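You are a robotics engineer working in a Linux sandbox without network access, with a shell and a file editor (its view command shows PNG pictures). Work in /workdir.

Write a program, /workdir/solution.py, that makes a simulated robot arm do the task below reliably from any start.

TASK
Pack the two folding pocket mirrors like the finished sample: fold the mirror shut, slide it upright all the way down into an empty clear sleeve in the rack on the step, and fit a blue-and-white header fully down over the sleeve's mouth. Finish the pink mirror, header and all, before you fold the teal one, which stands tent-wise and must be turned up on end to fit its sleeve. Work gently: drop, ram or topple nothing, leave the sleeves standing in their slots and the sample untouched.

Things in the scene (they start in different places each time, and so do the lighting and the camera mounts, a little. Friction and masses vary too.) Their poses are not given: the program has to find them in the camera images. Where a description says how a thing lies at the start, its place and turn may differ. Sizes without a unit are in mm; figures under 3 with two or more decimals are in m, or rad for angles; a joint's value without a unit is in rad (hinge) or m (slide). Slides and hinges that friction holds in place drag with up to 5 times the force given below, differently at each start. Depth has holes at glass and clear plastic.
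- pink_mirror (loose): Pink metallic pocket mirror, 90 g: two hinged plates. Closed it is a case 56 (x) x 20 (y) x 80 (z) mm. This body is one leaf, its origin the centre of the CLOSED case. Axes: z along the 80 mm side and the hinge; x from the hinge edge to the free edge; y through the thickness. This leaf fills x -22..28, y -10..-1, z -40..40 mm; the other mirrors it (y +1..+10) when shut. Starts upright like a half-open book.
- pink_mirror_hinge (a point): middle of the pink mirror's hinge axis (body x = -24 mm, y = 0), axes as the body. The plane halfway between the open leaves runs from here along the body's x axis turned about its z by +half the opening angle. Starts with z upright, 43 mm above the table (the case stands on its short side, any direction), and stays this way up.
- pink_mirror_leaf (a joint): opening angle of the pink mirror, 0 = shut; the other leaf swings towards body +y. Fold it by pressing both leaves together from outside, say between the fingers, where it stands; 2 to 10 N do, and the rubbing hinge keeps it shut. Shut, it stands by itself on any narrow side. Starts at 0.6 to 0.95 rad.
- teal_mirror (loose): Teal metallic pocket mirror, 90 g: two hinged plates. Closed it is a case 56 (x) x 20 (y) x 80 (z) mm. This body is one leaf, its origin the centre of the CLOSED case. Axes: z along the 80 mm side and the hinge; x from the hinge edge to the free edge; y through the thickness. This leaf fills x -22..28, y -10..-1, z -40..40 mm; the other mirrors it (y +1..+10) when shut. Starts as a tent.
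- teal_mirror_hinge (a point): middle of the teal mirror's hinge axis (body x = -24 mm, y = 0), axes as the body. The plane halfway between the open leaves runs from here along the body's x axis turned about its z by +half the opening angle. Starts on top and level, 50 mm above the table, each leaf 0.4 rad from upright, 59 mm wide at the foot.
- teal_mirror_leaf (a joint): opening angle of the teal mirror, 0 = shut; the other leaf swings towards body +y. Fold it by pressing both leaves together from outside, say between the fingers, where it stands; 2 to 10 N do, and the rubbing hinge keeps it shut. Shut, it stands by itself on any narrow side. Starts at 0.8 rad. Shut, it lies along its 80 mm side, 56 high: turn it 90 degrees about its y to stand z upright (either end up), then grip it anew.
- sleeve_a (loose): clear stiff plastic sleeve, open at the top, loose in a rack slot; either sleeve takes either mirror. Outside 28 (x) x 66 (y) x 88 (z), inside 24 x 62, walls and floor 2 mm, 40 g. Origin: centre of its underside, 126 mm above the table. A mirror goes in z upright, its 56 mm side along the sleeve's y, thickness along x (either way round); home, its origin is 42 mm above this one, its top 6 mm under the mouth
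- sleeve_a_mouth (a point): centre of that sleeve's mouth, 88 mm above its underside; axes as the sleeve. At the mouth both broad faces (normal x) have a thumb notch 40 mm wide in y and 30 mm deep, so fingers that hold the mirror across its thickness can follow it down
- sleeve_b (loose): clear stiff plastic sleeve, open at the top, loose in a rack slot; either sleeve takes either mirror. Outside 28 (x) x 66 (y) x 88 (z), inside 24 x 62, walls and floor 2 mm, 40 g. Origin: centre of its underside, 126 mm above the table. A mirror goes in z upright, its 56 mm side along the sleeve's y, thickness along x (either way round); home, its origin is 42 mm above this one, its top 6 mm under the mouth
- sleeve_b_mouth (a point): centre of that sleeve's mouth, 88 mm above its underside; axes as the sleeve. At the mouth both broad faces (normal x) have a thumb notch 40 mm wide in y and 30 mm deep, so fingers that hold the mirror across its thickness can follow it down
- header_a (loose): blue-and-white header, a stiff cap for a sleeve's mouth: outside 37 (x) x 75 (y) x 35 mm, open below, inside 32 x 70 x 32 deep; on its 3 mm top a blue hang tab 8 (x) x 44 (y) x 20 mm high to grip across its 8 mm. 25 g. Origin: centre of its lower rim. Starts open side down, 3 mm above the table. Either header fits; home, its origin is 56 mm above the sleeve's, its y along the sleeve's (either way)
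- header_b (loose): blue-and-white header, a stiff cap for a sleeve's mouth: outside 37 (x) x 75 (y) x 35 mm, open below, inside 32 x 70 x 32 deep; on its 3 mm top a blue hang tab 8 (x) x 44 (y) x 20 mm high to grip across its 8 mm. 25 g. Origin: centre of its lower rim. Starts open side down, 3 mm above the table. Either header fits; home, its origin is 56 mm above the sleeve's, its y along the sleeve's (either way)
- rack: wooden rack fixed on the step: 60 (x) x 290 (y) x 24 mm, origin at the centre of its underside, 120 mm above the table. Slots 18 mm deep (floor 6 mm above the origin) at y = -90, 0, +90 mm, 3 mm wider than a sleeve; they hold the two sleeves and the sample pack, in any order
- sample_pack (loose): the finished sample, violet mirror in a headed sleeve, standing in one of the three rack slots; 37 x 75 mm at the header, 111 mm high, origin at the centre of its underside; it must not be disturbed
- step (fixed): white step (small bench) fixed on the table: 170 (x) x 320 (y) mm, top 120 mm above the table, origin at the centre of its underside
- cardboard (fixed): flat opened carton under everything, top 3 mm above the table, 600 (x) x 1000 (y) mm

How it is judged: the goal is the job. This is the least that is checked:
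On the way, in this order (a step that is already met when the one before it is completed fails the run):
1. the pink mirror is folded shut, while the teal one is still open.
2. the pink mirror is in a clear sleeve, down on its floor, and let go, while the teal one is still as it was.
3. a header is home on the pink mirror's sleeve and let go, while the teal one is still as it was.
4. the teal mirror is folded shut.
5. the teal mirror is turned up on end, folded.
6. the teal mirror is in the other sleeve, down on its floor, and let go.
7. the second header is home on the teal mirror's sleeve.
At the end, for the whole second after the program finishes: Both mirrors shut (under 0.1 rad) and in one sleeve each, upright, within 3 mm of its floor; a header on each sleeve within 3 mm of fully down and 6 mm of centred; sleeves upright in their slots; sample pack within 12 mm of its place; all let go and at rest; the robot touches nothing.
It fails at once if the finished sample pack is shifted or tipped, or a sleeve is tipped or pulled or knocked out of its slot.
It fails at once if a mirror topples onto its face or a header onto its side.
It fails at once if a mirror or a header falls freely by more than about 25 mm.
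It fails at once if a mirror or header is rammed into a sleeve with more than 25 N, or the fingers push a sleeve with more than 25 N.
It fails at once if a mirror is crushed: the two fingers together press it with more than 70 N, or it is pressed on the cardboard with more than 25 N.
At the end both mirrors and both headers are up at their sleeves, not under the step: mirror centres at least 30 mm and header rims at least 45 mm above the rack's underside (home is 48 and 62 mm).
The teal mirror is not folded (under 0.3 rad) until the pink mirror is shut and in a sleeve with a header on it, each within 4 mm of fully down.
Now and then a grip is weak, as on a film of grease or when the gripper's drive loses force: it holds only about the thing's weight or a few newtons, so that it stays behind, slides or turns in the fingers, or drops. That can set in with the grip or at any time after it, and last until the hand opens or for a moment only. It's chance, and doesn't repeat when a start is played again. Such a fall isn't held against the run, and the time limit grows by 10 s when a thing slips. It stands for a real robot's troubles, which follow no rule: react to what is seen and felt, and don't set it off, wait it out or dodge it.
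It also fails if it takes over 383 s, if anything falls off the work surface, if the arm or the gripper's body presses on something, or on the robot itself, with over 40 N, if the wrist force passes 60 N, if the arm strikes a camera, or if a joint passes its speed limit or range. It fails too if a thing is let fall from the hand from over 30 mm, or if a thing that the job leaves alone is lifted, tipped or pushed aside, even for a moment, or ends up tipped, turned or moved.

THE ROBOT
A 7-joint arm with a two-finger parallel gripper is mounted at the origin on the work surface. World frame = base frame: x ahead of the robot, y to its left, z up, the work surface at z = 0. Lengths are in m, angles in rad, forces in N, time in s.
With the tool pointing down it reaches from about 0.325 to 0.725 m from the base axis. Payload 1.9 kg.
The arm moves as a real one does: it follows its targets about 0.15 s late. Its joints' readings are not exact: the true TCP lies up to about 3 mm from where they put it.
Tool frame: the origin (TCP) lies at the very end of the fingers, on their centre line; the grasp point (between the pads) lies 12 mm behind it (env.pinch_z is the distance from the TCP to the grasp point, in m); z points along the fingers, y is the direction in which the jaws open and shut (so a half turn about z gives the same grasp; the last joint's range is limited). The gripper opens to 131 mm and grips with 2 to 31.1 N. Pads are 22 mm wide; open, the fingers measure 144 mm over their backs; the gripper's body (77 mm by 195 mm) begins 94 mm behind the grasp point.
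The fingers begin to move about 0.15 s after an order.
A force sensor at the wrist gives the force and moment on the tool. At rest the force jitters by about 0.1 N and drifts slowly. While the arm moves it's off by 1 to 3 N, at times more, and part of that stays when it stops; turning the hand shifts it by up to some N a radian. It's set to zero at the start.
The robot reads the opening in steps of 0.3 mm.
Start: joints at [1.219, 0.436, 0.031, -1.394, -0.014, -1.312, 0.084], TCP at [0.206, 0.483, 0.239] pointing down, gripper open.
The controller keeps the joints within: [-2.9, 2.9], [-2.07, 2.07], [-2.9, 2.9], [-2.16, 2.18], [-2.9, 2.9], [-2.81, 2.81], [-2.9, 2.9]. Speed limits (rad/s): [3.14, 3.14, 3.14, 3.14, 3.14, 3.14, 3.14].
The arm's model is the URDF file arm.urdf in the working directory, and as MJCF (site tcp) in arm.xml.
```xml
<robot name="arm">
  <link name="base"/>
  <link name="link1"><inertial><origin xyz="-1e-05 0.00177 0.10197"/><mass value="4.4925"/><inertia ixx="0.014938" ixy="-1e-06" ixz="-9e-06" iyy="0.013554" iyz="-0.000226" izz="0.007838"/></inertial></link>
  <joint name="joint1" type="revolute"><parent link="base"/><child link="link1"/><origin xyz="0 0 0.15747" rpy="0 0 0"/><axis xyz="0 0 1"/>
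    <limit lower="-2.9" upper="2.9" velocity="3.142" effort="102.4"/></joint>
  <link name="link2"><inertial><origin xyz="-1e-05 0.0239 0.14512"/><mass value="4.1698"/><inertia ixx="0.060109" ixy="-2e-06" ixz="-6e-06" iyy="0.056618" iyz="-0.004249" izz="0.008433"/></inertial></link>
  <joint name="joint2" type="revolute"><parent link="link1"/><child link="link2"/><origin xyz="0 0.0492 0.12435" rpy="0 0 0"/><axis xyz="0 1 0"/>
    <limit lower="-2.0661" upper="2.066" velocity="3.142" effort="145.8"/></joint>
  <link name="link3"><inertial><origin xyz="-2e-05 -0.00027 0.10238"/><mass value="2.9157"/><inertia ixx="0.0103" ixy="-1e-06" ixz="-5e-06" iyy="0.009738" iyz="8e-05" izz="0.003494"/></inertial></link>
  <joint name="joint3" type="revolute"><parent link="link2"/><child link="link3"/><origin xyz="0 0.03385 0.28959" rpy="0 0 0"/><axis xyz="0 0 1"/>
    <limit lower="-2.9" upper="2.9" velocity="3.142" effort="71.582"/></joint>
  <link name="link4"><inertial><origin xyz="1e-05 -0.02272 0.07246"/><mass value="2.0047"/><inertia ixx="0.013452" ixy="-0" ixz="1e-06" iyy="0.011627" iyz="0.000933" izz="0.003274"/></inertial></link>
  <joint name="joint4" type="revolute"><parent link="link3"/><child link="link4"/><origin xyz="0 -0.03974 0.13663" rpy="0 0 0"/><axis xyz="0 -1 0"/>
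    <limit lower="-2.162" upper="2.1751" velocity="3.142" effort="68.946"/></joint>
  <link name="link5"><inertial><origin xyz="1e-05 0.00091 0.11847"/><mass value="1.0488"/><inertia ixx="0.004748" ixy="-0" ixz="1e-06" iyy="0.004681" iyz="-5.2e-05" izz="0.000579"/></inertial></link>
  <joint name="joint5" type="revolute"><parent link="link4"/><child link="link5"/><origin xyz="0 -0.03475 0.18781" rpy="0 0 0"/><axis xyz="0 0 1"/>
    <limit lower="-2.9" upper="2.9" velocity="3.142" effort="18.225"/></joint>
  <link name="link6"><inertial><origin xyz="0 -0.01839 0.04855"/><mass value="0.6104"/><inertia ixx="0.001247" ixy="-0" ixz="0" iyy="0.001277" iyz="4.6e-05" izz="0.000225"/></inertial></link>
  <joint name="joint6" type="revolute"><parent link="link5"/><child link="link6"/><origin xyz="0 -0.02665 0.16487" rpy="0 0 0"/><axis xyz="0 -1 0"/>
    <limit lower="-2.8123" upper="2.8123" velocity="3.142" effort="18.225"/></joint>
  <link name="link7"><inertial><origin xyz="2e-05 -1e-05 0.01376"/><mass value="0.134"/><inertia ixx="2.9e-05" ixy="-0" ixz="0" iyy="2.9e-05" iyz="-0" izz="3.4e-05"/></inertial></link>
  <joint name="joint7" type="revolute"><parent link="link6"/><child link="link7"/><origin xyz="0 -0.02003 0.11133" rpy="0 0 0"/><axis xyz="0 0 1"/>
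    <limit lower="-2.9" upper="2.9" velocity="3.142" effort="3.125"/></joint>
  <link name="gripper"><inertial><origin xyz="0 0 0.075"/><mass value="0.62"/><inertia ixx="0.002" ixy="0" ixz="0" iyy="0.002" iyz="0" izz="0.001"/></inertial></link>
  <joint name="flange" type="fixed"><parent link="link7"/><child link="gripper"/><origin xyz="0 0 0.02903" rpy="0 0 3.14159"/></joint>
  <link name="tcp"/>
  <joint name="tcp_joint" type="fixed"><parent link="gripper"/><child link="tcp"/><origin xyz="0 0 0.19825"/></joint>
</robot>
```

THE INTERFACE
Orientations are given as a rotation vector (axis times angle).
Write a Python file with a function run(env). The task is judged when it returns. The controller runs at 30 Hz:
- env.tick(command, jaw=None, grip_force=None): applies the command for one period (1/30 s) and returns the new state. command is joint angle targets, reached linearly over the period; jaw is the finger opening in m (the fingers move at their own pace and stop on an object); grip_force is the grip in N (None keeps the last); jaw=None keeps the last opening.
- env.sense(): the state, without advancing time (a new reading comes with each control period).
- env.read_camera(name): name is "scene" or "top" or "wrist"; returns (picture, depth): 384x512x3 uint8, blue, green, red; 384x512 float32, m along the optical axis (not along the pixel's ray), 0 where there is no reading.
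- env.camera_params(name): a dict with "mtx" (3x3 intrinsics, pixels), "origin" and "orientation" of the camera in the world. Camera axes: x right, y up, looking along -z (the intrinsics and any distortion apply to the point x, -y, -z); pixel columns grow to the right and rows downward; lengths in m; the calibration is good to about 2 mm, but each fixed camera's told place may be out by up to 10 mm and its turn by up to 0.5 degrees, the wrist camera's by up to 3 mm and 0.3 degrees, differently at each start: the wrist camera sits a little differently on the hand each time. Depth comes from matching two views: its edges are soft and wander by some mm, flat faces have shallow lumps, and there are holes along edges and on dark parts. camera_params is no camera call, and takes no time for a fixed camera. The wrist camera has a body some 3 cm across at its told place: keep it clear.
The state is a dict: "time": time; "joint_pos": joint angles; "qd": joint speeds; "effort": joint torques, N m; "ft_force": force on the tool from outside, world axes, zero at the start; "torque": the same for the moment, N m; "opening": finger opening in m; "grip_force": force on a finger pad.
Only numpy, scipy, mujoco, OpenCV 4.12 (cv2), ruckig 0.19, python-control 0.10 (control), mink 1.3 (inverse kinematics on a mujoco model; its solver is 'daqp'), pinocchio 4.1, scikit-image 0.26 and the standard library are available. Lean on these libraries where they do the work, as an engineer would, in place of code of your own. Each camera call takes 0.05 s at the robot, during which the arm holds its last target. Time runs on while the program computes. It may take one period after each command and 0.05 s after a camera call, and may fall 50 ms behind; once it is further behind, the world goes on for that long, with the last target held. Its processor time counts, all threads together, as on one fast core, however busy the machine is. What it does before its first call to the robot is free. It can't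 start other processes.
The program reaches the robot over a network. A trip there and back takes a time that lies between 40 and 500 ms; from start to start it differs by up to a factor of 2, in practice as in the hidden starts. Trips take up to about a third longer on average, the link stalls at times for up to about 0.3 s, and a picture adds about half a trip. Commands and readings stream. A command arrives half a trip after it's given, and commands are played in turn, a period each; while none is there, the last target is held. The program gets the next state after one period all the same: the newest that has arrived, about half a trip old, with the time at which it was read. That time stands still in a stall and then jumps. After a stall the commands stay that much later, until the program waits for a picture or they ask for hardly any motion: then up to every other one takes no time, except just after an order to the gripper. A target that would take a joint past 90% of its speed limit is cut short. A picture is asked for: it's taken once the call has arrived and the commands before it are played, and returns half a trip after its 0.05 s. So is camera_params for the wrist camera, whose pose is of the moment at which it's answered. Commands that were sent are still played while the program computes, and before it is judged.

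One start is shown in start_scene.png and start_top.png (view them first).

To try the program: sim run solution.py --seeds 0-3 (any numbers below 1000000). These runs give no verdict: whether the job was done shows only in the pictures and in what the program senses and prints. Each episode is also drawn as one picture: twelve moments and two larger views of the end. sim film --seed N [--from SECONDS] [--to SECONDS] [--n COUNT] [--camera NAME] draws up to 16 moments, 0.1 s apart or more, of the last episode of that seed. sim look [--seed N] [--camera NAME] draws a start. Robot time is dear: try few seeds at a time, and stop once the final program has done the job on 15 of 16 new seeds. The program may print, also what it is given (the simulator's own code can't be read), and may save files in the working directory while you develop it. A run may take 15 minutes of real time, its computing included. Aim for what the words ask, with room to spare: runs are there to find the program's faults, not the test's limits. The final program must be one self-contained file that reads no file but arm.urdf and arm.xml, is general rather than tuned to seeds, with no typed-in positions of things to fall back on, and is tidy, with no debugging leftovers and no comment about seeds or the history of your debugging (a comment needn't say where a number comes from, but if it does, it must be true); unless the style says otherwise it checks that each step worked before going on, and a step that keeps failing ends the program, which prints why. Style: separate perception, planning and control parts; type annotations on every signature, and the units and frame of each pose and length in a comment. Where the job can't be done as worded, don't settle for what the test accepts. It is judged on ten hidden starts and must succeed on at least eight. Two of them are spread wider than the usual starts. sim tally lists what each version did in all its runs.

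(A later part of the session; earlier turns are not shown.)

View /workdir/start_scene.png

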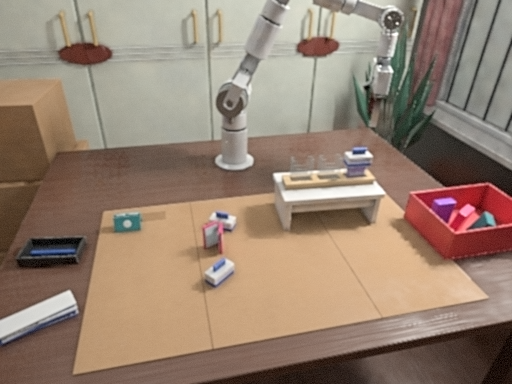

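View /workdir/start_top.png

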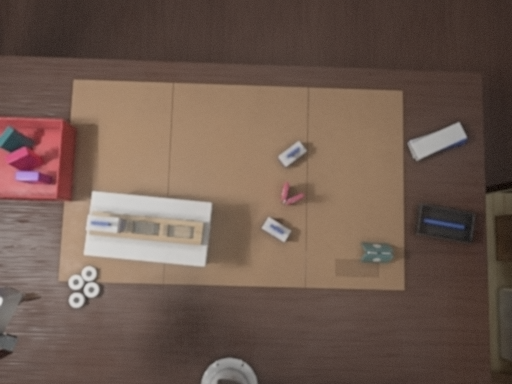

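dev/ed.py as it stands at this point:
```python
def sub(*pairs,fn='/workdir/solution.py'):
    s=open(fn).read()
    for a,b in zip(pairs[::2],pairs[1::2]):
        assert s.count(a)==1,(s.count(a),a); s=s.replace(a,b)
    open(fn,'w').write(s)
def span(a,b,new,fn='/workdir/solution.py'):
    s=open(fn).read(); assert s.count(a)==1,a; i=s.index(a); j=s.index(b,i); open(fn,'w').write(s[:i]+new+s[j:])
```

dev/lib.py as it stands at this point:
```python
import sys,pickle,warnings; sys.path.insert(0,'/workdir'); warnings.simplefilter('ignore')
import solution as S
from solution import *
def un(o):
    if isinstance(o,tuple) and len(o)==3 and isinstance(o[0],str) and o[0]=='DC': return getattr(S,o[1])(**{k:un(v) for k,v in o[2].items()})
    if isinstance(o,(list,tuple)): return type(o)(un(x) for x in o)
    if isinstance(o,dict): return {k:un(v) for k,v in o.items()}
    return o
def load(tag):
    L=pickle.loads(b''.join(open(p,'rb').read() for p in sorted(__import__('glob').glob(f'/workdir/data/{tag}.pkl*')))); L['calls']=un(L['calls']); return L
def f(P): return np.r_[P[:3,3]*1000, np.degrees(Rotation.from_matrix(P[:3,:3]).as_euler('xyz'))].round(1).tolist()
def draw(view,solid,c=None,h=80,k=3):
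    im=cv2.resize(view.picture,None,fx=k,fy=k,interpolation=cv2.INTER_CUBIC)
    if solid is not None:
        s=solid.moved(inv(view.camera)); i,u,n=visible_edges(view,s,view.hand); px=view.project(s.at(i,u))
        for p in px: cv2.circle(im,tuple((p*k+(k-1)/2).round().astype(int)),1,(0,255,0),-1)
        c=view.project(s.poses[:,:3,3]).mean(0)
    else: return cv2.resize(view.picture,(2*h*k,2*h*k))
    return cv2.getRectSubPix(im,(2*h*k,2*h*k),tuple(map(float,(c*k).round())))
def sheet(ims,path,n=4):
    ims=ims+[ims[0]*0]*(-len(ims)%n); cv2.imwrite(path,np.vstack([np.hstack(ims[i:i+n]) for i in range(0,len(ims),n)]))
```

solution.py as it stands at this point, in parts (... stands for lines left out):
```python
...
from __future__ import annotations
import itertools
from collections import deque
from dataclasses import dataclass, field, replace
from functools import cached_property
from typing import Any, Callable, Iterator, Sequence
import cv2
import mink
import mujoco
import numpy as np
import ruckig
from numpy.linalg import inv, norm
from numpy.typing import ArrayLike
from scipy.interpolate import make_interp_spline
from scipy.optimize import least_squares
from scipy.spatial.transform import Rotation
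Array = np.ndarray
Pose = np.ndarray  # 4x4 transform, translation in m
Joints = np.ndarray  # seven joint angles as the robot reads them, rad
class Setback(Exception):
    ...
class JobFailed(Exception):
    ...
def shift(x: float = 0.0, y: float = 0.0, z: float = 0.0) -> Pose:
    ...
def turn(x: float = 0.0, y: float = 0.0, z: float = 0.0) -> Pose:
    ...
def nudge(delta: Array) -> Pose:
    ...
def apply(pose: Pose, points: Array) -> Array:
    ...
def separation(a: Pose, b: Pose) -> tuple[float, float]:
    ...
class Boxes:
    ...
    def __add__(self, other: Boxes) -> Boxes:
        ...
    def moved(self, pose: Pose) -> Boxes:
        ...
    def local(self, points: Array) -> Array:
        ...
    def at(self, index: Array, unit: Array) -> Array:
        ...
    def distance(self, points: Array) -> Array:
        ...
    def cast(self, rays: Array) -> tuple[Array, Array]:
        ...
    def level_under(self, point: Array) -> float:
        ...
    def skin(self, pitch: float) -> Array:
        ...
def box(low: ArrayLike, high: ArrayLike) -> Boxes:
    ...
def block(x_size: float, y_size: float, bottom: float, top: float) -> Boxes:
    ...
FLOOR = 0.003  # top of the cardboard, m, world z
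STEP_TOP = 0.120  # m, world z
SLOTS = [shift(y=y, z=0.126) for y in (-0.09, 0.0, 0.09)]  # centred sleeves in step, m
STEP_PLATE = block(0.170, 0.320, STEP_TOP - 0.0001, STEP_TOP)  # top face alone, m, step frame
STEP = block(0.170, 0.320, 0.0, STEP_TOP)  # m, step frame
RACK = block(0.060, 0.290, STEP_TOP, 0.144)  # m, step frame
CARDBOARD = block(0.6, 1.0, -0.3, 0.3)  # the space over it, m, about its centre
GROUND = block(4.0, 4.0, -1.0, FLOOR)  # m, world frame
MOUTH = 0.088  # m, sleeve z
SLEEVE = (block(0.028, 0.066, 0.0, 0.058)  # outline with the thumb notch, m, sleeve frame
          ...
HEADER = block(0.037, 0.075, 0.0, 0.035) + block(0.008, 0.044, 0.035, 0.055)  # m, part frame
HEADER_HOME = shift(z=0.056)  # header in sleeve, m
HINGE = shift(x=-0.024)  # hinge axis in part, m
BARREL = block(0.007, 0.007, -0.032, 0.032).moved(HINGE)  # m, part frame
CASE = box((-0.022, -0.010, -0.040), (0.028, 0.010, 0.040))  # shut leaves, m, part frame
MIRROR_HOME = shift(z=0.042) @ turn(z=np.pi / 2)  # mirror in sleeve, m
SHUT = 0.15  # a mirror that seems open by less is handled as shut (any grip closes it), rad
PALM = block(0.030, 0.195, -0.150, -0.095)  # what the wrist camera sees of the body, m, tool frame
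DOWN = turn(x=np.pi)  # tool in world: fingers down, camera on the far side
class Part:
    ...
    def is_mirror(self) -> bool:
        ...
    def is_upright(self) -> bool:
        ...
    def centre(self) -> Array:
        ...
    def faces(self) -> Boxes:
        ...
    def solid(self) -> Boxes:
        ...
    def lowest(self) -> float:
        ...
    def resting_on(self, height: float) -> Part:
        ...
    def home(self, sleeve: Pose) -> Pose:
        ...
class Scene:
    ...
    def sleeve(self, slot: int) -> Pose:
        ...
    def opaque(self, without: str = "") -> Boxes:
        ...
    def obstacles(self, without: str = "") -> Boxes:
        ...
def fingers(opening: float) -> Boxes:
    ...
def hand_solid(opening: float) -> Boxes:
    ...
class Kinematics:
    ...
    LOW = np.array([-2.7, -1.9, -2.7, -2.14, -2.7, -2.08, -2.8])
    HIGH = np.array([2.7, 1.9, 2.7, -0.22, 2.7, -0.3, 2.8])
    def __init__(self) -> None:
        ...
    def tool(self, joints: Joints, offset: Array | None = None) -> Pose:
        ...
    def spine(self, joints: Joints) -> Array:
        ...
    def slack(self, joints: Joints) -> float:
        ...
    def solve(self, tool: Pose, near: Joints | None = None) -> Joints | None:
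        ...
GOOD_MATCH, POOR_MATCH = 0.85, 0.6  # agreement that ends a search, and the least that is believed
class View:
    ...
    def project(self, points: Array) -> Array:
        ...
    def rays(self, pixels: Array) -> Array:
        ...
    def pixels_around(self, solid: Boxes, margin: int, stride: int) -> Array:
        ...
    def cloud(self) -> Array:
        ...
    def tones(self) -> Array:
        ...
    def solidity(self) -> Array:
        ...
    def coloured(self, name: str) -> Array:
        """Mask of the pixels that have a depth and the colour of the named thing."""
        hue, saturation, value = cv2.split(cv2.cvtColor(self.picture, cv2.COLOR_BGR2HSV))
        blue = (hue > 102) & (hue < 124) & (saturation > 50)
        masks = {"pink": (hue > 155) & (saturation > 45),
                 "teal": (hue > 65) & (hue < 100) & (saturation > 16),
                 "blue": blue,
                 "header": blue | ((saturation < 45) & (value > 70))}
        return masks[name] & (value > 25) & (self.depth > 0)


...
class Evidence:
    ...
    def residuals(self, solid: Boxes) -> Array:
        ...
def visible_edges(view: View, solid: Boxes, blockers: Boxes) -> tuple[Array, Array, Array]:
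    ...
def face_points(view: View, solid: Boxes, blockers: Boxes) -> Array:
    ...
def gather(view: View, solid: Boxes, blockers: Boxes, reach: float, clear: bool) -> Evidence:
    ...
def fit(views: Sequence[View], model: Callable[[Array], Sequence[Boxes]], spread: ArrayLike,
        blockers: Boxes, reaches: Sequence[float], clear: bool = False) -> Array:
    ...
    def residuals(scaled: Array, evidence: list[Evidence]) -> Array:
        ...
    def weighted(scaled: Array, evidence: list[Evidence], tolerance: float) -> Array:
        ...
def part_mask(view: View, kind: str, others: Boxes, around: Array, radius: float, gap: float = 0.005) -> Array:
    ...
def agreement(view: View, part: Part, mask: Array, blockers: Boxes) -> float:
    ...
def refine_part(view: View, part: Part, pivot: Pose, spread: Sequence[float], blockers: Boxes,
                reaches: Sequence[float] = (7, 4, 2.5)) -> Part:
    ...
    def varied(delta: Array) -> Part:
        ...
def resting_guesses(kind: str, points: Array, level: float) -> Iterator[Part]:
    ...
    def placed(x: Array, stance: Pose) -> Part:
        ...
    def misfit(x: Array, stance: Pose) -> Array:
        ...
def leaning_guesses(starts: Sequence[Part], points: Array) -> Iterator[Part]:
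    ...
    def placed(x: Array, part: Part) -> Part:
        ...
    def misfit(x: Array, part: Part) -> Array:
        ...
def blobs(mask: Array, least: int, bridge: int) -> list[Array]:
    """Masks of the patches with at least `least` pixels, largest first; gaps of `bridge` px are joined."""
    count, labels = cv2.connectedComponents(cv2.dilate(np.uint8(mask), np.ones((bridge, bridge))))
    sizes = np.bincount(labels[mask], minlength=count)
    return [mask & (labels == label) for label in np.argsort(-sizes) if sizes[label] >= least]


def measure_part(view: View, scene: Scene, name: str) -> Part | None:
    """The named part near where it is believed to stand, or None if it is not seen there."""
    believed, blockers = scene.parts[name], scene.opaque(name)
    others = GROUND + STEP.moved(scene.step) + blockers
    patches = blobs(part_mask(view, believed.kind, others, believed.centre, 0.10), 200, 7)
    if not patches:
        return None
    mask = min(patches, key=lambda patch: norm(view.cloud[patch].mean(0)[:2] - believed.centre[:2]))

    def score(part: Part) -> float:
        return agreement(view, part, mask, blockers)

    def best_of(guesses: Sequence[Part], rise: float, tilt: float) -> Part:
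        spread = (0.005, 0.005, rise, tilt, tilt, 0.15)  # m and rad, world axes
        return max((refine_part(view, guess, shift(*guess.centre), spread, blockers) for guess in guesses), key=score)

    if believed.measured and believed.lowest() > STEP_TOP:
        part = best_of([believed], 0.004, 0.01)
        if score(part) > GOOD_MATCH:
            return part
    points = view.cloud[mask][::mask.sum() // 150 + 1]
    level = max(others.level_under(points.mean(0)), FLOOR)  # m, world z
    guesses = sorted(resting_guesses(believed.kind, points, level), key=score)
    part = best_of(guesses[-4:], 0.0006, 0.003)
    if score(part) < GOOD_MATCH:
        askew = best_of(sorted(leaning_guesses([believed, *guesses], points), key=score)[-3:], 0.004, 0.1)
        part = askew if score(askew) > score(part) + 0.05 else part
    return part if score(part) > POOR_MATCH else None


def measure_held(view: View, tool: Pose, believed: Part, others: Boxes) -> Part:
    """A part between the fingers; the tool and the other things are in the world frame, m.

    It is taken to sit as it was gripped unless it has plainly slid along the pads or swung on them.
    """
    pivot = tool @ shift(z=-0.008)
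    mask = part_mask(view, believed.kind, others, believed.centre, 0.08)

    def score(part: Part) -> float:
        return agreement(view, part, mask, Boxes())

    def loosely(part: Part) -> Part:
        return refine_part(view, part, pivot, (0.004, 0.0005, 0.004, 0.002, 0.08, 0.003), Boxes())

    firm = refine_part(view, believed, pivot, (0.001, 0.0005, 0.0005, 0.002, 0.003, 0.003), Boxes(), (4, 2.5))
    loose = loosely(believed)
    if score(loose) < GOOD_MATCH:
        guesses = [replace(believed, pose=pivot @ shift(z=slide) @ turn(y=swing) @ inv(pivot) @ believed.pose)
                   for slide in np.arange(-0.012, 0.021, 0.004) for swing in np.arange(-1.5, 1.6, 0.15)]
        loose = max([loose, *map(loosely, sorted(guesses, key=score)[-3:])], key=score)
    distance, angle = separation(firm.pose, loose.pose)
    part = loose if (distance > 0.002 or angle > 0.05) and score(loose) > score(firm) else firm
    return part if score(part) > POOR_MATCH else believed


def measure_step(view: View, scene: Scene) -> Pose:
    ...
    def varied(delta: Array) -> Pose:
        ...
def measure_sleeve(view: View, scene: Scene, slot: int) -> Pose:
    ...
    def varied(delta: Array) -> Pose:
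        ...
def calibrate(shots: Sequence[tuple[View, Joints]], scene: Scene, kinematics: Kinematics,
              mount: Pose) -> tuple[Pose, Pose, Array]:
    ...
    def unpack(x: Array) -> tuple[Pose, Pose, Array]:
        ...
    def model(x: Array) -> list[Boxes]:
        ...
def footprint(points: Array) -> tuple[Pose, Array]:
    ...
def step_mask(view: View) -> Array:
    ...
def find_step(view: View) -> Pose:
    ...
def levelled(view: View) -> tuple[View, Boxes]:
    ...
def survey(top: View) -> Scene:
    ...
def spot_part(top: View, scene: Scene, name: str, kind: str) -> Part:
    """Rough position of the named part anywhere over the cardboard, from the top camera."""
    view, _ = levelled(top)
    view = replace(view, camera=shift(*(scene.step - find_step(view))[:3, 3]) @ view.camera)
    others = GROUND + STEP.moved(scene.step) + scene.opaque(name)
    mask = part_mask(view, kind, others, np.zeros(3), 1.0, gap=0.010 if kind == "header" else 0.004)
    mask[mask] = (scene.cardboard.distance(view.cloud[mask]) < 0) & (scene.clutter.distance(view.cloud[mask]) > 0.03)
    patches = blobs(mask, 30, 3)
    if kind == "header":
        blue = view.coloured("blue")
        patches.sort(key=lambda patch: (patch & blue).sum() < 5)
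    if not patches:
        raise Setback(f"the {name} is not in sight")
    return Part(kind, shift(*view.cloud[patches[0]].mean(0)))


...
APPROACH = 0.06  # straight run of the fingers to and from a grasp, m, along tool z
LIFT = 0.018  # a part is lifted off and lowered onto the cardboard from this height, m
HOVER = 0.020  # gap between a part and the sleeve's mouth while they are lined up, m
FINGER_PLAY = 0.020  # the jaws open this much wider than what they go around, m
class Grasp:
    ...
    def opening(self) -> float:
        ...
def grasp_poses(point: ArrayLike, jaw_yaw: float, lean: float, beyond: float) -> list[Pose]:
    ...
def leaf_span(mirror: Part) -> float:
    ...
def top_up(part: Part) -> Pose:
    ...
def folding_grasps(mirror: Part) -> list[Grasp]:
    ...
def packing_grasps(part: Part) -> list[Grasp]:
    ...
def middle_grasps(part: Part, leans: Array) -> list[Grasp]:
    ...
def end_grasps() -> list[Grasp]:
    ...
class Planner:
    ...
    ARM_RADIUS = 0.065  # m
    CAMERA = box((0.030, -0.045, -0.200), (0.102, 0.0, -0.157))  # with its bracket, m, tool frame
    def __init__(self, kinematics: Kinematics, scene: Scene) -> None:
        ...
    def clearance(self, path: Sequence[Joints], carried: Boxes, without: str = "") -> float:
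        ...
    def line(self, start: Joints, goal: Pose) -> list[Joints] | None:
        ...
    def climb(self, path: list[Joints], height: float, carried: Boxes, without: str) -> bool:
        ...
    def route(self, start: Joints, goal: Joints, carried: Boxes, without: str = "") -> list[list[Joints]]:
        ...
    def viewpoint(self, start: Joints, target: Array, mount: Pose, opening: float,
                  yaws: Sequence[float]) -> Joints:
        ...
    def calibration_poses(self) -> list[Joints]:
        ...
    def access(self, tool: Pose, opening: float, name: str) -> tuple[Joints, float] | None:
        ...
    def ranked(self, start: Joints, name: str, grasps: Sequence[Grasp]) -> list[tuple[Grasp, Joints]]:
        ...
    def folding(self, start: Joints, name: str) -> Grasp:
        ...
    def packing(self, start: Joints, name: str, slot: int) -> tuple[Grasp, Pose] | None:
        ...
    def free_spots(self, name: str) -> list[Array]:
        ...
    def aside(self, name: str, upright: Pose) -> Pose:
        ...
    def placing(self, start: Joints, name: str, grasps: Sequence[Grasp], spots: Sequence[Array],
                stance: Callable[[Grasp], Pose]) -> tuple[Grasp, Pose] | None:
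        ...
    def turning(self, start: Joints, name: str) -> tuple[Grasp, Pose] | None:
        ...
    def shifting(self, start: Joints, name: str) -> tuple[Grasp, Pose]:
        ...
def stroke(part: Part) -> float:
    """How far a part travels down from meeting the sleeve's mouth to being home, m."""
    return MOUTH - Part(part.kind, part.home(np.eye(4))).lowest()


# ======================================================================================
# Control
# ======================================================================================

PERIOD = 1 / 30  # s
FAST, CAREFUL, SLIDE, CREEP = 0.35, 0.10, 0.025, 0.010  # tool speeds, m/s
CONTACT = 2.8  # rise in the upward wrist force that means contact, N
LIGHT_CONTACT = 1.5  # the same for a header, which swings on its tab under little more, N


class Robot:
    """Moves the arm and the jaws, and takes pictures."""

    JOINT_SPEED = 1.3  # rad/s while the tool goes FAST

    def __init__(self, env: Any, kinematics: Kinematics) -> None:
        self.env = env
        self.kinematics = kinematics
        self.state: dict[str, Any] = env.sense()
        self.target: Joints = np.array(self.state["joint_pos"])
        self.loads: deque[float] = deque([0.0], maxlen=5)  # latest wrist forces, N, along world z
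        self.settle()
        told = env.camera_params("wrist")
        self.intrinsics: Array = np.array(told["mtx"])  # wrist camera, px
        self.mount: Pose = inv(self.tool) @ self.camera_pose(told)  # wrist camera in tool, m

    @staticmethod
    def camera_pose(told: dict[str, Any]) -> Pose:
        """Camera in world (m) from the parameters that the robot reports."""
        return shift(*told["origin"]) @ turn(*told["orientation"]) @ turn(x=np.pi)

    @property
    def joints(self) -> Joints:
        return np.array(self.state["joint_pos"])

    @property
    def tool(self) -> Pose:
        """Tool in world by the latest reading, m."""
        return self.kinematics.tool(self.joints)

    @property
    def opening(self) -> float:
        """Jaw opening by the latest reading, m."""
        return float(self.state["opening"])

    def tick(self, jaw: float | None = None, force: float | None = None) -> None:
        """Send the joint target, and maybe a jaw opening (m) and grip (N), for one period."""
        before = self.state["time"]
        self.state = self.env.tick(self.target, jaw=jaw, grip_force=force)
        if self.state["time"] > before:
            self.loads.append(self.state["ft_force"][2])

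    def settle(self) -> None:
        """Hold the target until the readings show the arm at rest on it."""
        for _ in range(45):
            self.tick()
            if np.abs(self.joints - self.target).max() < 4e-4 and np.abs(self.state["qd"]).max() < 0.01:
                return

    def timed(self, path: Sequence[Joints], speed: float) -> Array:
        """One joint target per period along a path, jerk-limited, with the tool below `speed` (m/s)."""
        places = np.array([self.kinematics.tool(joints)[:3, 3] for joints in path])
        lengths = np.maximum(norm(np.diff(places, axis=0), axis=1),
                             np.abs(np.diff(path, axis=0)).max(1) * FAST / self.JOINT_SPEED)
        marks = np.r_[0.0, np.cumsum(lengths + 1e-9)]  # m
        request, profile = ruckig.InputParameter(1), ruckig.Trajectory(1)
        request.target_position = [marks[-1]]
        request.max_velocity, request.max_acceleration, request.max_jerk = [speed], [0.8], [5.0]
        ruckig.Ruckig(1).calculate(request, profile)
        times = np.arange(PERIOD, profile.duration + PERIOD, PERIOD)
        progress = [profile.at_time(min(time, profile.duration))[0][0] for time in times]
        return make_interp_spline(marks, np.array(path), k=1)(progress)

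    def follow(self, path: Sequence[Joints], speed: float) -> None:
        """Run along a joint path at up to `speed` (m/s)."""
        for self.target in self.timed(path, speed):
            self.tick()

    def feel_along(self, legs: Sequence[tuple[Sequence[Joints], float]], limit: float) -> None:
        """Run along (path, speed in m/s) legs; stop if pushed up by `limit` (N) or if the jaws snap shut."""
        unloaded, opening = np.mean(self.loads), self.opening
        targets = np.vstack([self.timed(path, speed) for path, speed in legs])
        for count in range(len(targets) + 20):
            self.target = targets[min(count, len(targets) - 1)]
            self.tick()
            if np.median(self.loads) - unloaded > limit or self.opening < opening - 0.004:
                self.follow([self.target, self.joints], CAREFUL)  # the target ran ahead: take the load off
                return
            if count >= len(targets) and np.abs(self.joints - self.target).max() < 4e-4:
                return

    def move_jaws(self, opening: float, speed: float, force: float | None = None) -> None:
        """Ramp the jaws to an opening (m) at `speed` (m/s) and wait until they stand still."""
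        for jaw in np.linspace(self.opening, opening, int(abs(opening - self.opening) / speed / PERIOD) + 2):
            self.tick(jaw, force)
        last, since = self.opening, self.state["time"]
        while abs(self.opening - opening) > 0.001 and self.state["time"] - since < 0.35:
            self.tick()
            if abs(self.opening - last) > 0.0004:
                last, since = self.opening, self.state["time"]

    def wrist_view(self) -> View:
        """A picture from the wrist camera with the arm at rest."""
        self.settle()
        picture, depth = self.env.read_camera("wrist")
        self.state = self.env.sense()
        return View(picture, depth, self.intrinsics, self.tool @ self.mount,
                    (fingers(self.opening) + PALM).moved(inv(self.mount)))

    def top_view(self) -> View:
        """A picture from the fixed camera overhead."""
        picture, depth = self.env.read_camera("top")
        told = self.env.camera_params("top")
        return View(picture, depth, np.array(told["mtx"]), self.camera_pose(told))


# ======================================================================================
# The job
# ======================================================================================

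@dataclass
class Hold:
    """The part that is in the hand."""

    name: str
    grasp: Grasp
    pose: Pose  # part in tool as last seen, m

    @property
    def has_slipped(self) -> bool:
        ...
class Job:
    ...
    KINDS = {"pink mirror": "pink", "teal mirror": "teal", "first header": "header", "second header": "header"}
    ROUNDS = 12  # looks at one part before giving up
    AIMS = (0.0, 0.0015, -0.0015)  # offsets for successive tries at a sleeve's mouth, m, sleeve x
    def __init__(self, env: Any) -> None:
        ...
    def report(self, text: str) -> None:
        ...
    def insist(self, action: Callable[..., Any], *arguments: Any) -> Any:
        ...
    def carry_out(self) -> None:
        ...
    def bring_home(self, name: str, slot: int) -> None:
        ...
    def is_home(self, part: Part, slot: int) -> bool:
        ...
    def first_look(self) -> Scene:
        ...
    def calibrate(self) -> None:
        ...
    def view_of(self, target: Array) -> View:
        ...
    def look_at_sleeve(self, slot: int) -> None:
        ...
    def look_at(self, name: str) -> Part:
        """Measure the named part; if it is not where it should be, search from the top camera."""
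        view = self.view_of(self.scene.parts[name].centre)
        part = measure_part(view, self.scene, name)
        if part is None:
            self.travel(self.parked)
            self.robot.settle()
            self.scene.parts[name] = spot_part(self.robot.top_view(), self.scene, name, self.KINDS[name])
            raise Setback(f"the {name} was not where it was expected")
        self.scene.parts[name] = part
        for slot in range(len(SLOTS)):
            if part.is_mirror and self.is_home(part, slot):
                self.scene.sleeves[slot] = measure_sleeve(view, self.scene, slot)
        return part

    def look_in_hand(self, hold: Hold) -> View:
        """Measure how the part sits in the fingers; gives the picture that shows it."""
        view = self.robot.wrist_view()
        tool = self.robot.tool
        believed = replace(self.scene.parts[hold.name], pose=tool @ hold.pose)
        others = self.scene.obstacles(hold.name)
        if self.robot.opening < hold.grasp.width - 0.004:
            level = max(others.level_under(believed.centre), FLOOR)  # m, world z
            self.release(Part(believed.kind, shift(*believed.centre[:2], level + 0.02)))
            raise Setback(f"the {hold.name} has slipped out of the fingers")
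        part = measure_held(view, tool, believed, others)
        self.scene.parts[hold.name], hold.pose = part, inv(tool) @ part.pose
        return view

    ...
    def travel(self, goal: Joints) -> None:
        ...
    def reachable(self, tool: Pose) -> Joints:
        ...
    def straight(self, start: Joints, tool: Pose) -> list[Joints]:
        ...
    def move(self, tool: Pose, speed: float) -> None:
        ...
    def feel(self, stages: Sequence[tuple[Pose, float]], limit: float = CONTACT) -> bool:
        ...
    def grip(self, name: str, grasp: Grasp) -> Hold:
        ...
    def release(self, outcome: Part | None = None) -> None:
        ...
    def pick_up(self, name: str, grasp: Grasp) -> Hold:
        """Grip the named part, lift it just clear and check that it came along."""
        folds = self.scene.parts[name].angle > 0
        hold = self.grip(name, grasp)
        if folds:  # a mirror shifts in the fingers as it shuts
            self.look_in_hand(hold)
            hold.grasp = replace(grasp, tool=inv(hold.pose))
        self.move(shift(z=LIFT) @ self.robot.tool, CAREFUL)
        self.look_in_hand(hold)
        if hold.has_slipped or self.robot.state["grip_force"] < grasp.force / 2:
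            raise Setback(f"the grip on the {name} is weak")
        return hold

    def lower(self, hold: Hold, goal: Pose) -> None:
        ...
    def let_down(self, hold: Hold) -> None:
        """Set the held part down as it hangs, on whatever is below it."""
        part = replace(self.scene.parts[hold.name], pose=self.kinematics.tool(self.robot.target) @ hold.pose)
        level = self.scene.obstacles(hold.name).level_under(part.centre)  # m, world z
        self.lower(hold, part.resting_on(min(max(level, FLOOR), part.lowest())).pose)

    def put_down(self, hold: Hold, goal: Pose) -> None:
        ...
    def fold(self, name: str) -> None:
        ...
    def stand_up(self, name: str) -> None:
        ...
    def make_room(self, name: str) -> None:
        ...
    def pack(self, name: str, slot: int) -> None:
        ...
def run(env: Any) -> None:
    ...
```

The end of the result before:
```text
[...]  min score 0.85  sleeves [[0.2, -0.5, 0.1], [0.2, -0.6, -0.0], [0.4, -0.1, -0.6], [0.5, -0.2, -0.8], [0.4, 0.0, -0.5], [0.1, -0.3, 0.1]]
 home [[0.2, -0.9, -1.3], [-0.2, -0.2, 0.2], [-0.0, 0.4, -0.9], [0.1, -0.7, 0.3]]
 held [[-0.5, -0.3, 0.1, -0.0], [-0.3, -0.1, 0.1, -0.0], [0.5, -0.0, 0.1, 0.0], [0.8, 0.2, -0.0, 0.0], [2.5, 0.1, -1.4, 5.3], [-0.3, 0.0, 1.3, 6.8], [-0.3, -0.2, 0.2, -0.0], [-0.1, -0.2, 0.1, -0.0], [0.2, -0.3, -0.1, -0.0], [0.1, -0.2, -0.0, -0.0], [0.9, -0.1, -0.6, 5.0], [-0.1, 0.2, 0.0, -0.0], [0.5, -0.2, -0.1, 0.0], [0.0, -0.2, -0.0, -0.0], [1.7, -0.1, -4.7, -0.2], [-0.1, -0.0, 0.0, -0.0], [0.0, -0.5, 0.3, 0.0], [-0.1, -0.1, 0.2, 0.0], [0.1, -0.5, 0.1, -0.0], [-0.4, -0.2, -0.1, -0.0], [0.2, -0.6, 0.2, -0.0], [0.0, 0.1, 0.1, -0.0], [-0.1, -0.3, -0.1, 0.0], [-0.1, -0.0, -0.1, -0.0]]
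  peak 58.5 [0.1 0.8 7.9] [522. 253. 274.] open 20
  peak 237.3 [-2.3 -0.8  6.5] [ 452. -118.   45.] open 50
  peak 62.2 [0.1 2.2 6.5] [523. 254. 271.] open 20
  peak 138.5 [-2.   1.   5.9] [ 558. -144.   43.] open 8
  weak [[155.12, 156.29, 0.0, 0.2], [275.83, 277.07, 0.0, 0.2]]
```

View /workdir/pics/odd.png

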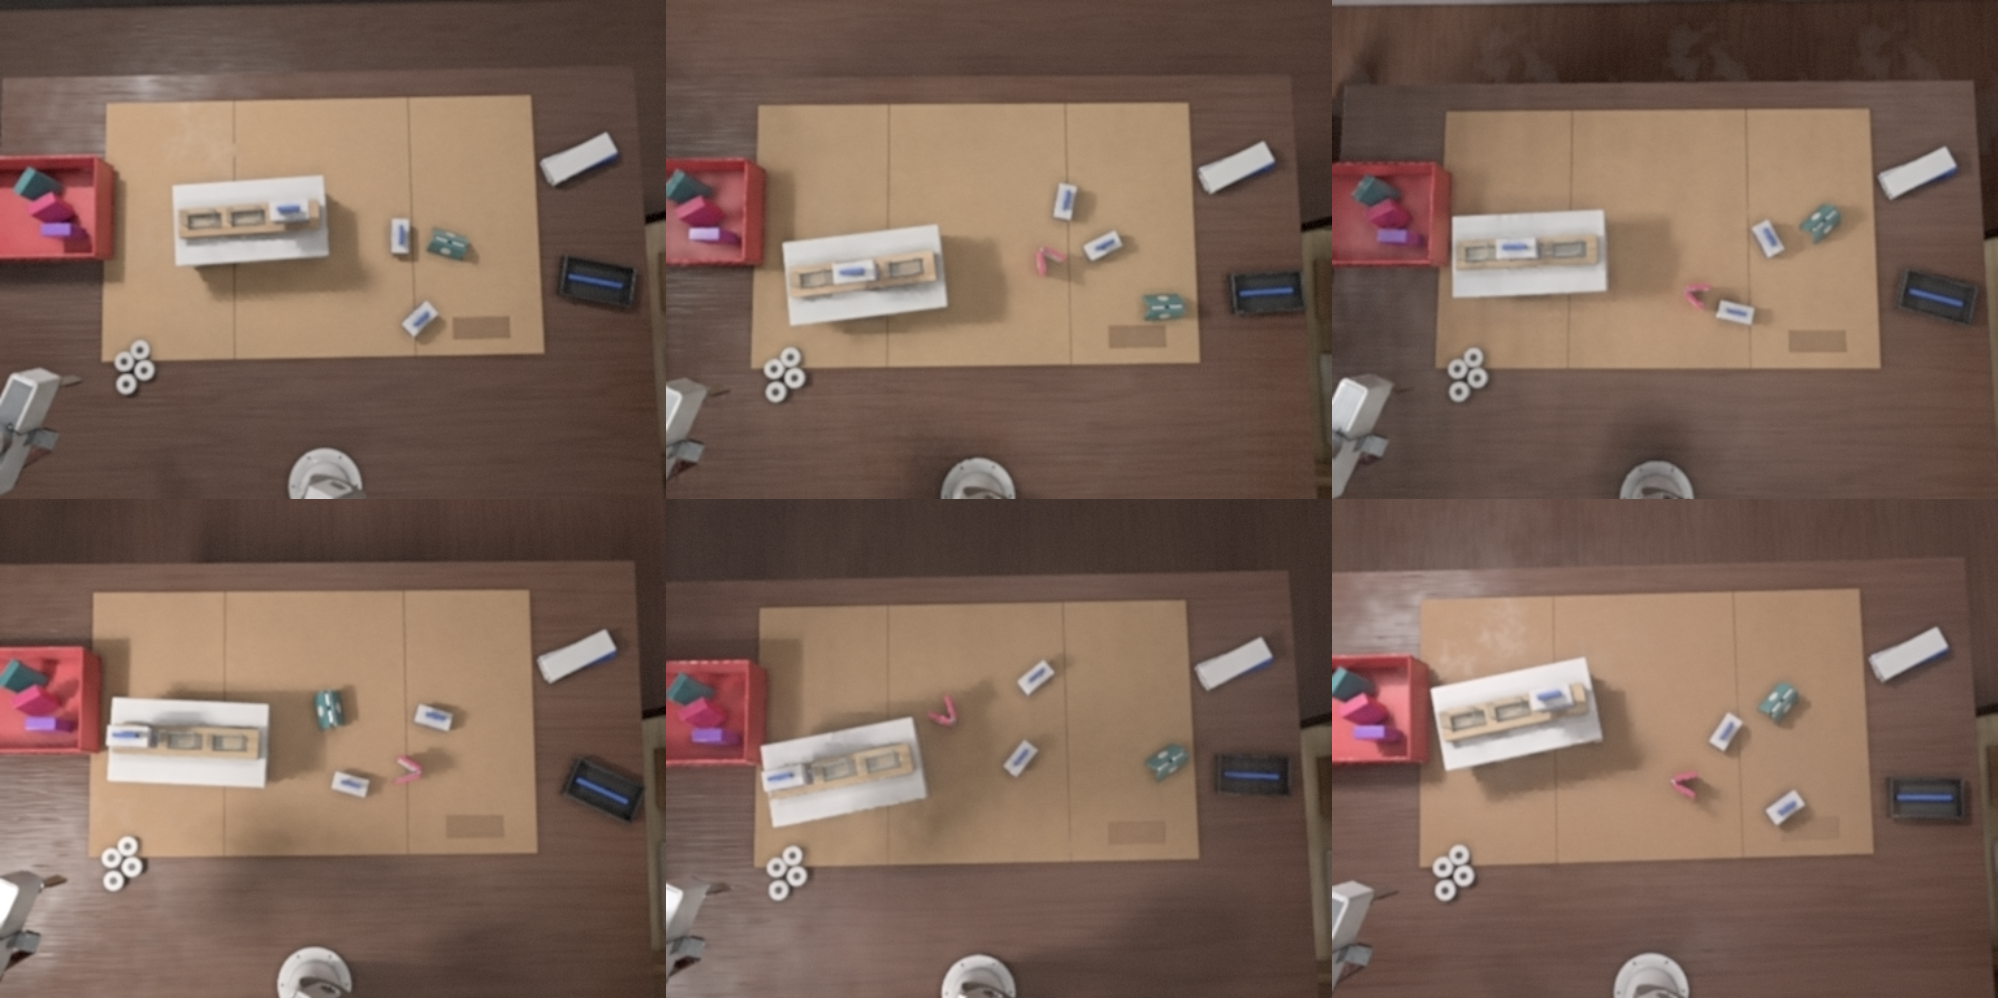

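```bash
cd /workdir; f=$(sim look --seed 137 --camera scene | cut -d' ' -f2); python3 -c "
import cv2;cv2.imwrite('pics/s137.png',cv2.resize(cv2.imread('$f')[110:330,90:460],None,fx=4,fy=4,interpolation=cv2.INTER_CUBIC))"
```

View /workdir/pics/s137.png

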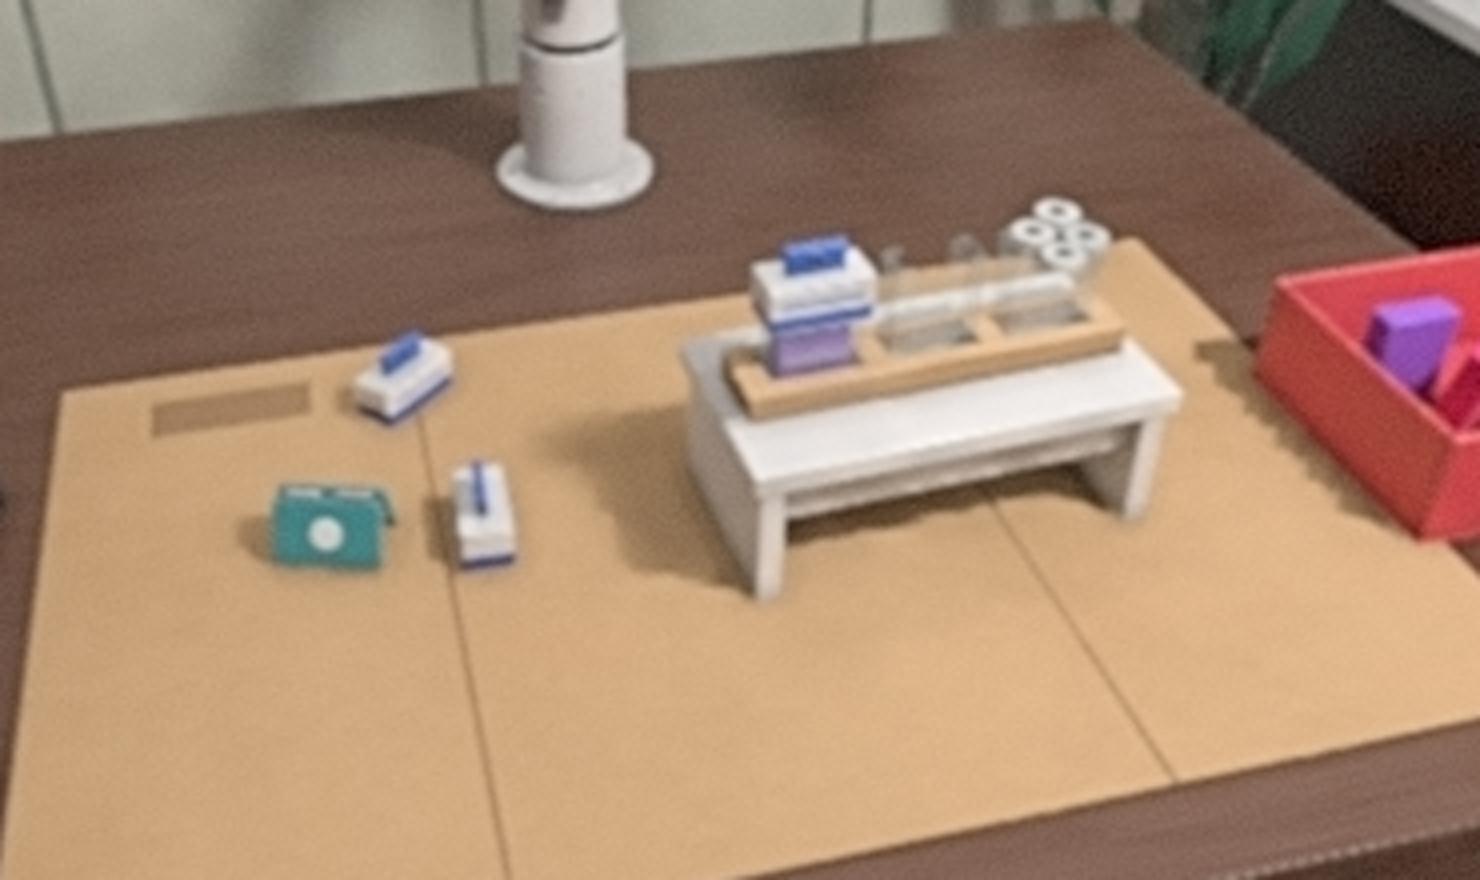

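```bash
cd /workdir/dev; python3 - <<'E'
from ed import *
sub('"pink": (hue > 155) & (saturation > 45)','"pink": ((hue > 155) | (hue < 2)) & (saturation > 45)','''                 "blue": blue,
''','','''    patches = blobs(mask, 30, 3)
    if kind == "header":
        blue = view.coloured("blue")
        patches.sort(key=lambda patch: (patch & blue).sum() < 5)
''','''    patches = blobs(mask, 15, 3)
    if kind == "header":  # however it lies, it is taller than the white odds and ends about
        patches = [patch for patch in patches if np.percentile(view.cloud[patch][:, 2], 75) > 0.028]
''','''        hold = self.grip(name, grasp)
        if folds:''','''        hold = self.grip(name, grasp)
        self.check_grip(hold)
        if folds:''','''        if hold.has_slipped or self.robot.state["grip_force"] < grasp.force / 2:
            raise Setback(f"the grip on the {name} is weak")
        return hold
''','''        self.check_grip(hold)
        return hold

    def check_grip(self, hold: Hold) -> None:
        if hold.has_slipped or self.robot.state["grip_force"] < hold.grasp.force / 2:
            raise Setback(f"the grip on the {hold.name} is weak")
''','''        self.lower(hold, part.resting_on(min(max(level, FLOOR), part.lowest())).pose)
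''','''        if part.lowest() - level < 0.002 or not hold.lifted:
            self.release(part)
        else:
            self.lower(hold, part.resting_on(max(level, FLOOR)).pose)
''','''    pose: Pose  # part in tool as last seen, m
''','''    pose: Pose  # part in tool as last seen, m
    lifted: bool = False
''','''@ self.robot.tool, CAREFUL)
''','''@ self.robot.tool, CAREFUL)
        hold.lifted = True
''')
E
cd ..; python3 - <<'E'
import sys; sys.path.insert(0,'dev')
from lib import *
b=S.blobs; V=[0]; pm=S.part_mask
def pm2(v,*a,**k): V[0]=v; return pm(v,*a,**k)
def b2(m,l,br):
    r=b(m,l,br)
    if l==15: print([(int(x.sum()),int(1000*np.percentile(V[0].cloud[x][:,2],75))) for x in r],end=' ')
    return r
S.blobs=b2; S.part_mask=pm2
for tag in '14495 62765 89766 57254 20640 94722 72077 32583'.split():
    C=load(tag)['calls']; a=C[0][2]; sc=survey(a[0])
    for n,k in Job.KINDS.items(): sc.parts[n]=spot_part(a[0],sc,n,k)
    print('| replay',max(round(1000*norm(getattr(S,n)(*a).centre-r.centre),1) for n,t,a,r in C if n in('measure_part','measure_held') and r and r.kind=='pink'))
E
cat solution.py > peek.py; cat >> peek.py <<'E'
def run(env):
    Job.KINDS={k:v for k,v in Job.KINDS.items() if v!='pink'}
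    j=Job(env); j.robot.move_jaws(.03,.2); p=apply(j.scene.step,np.array([-.2,0,0]))
    j.travel(j.reachable(shift(p[0],p[1]-.02,.08)@turn(z=np.pi/2)@DOWN)); cv2.imwrite('/workdir/pics/peek.png',cv2.resize(j.robot.wrist_view().picture,None,fx=2,fy=2))
E
sim run peek.py --seeds 137
```

View /workdir/pics/peek.png

```text
[(97, 67)] [(341, 49)] [(364, 41), (345, 39), (161, 17), (22, 80), (22, 134)] [(345, 39), (161, 17), (22, 80), (22, 134)] | replay 0.2
[(156, 60)] [(330, 47)] [(338, 37), (331, 39), (147, 17)] [(331, 39), (147, 17)] | replay 0.1
[(101, 53)] [(362, 48)] [(376, 39), (347, 44), (88, 17), (28, 73), (18, 173)] [(347, 44), (88, 17), (28, 73), (18, 173)] | replay 0.2
[(180, 67)] [(333, 45)] [(380, 44), (361, 42), (98, 16)] [(361, 42), (98, 16)] | replay 0.1
[(210, 61)] [(342, 45)] [(372, 40), (353, 42), (55, 15)] [(353, 42), (55, 15)] | replay 0.1
[(157, 63)] [(347, 47)] [(368, 42), (367, 42), (83, 16), (24, 166)] [(367, 42), (83, 16), (24, 166)] | replay 1.5
[(150, 62)] [(340, 46)] [(374, 42), (341, 38), (112, 16), (21, 76), (15, 48)] [(341, 38), (112, 16), (21, 76), (15, 48)] | replay 0.1
[(274, 67)] [(349, 40)] [(365, 43), (350, 43), (167, 17)] [(350, 43), (167, 17)] | replay 0.1
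seed 137: ran (6.31 s, 0.28 s of it while the program computed)
  peaks (forces smoothed over 0.04 s; joint_speed as a share of its limit): {'wrist_N': 0.6, 'joint_speed': 0.32}
seed 137 drawn, picture: /workdir/pics/film_15_137.png
1 run
```

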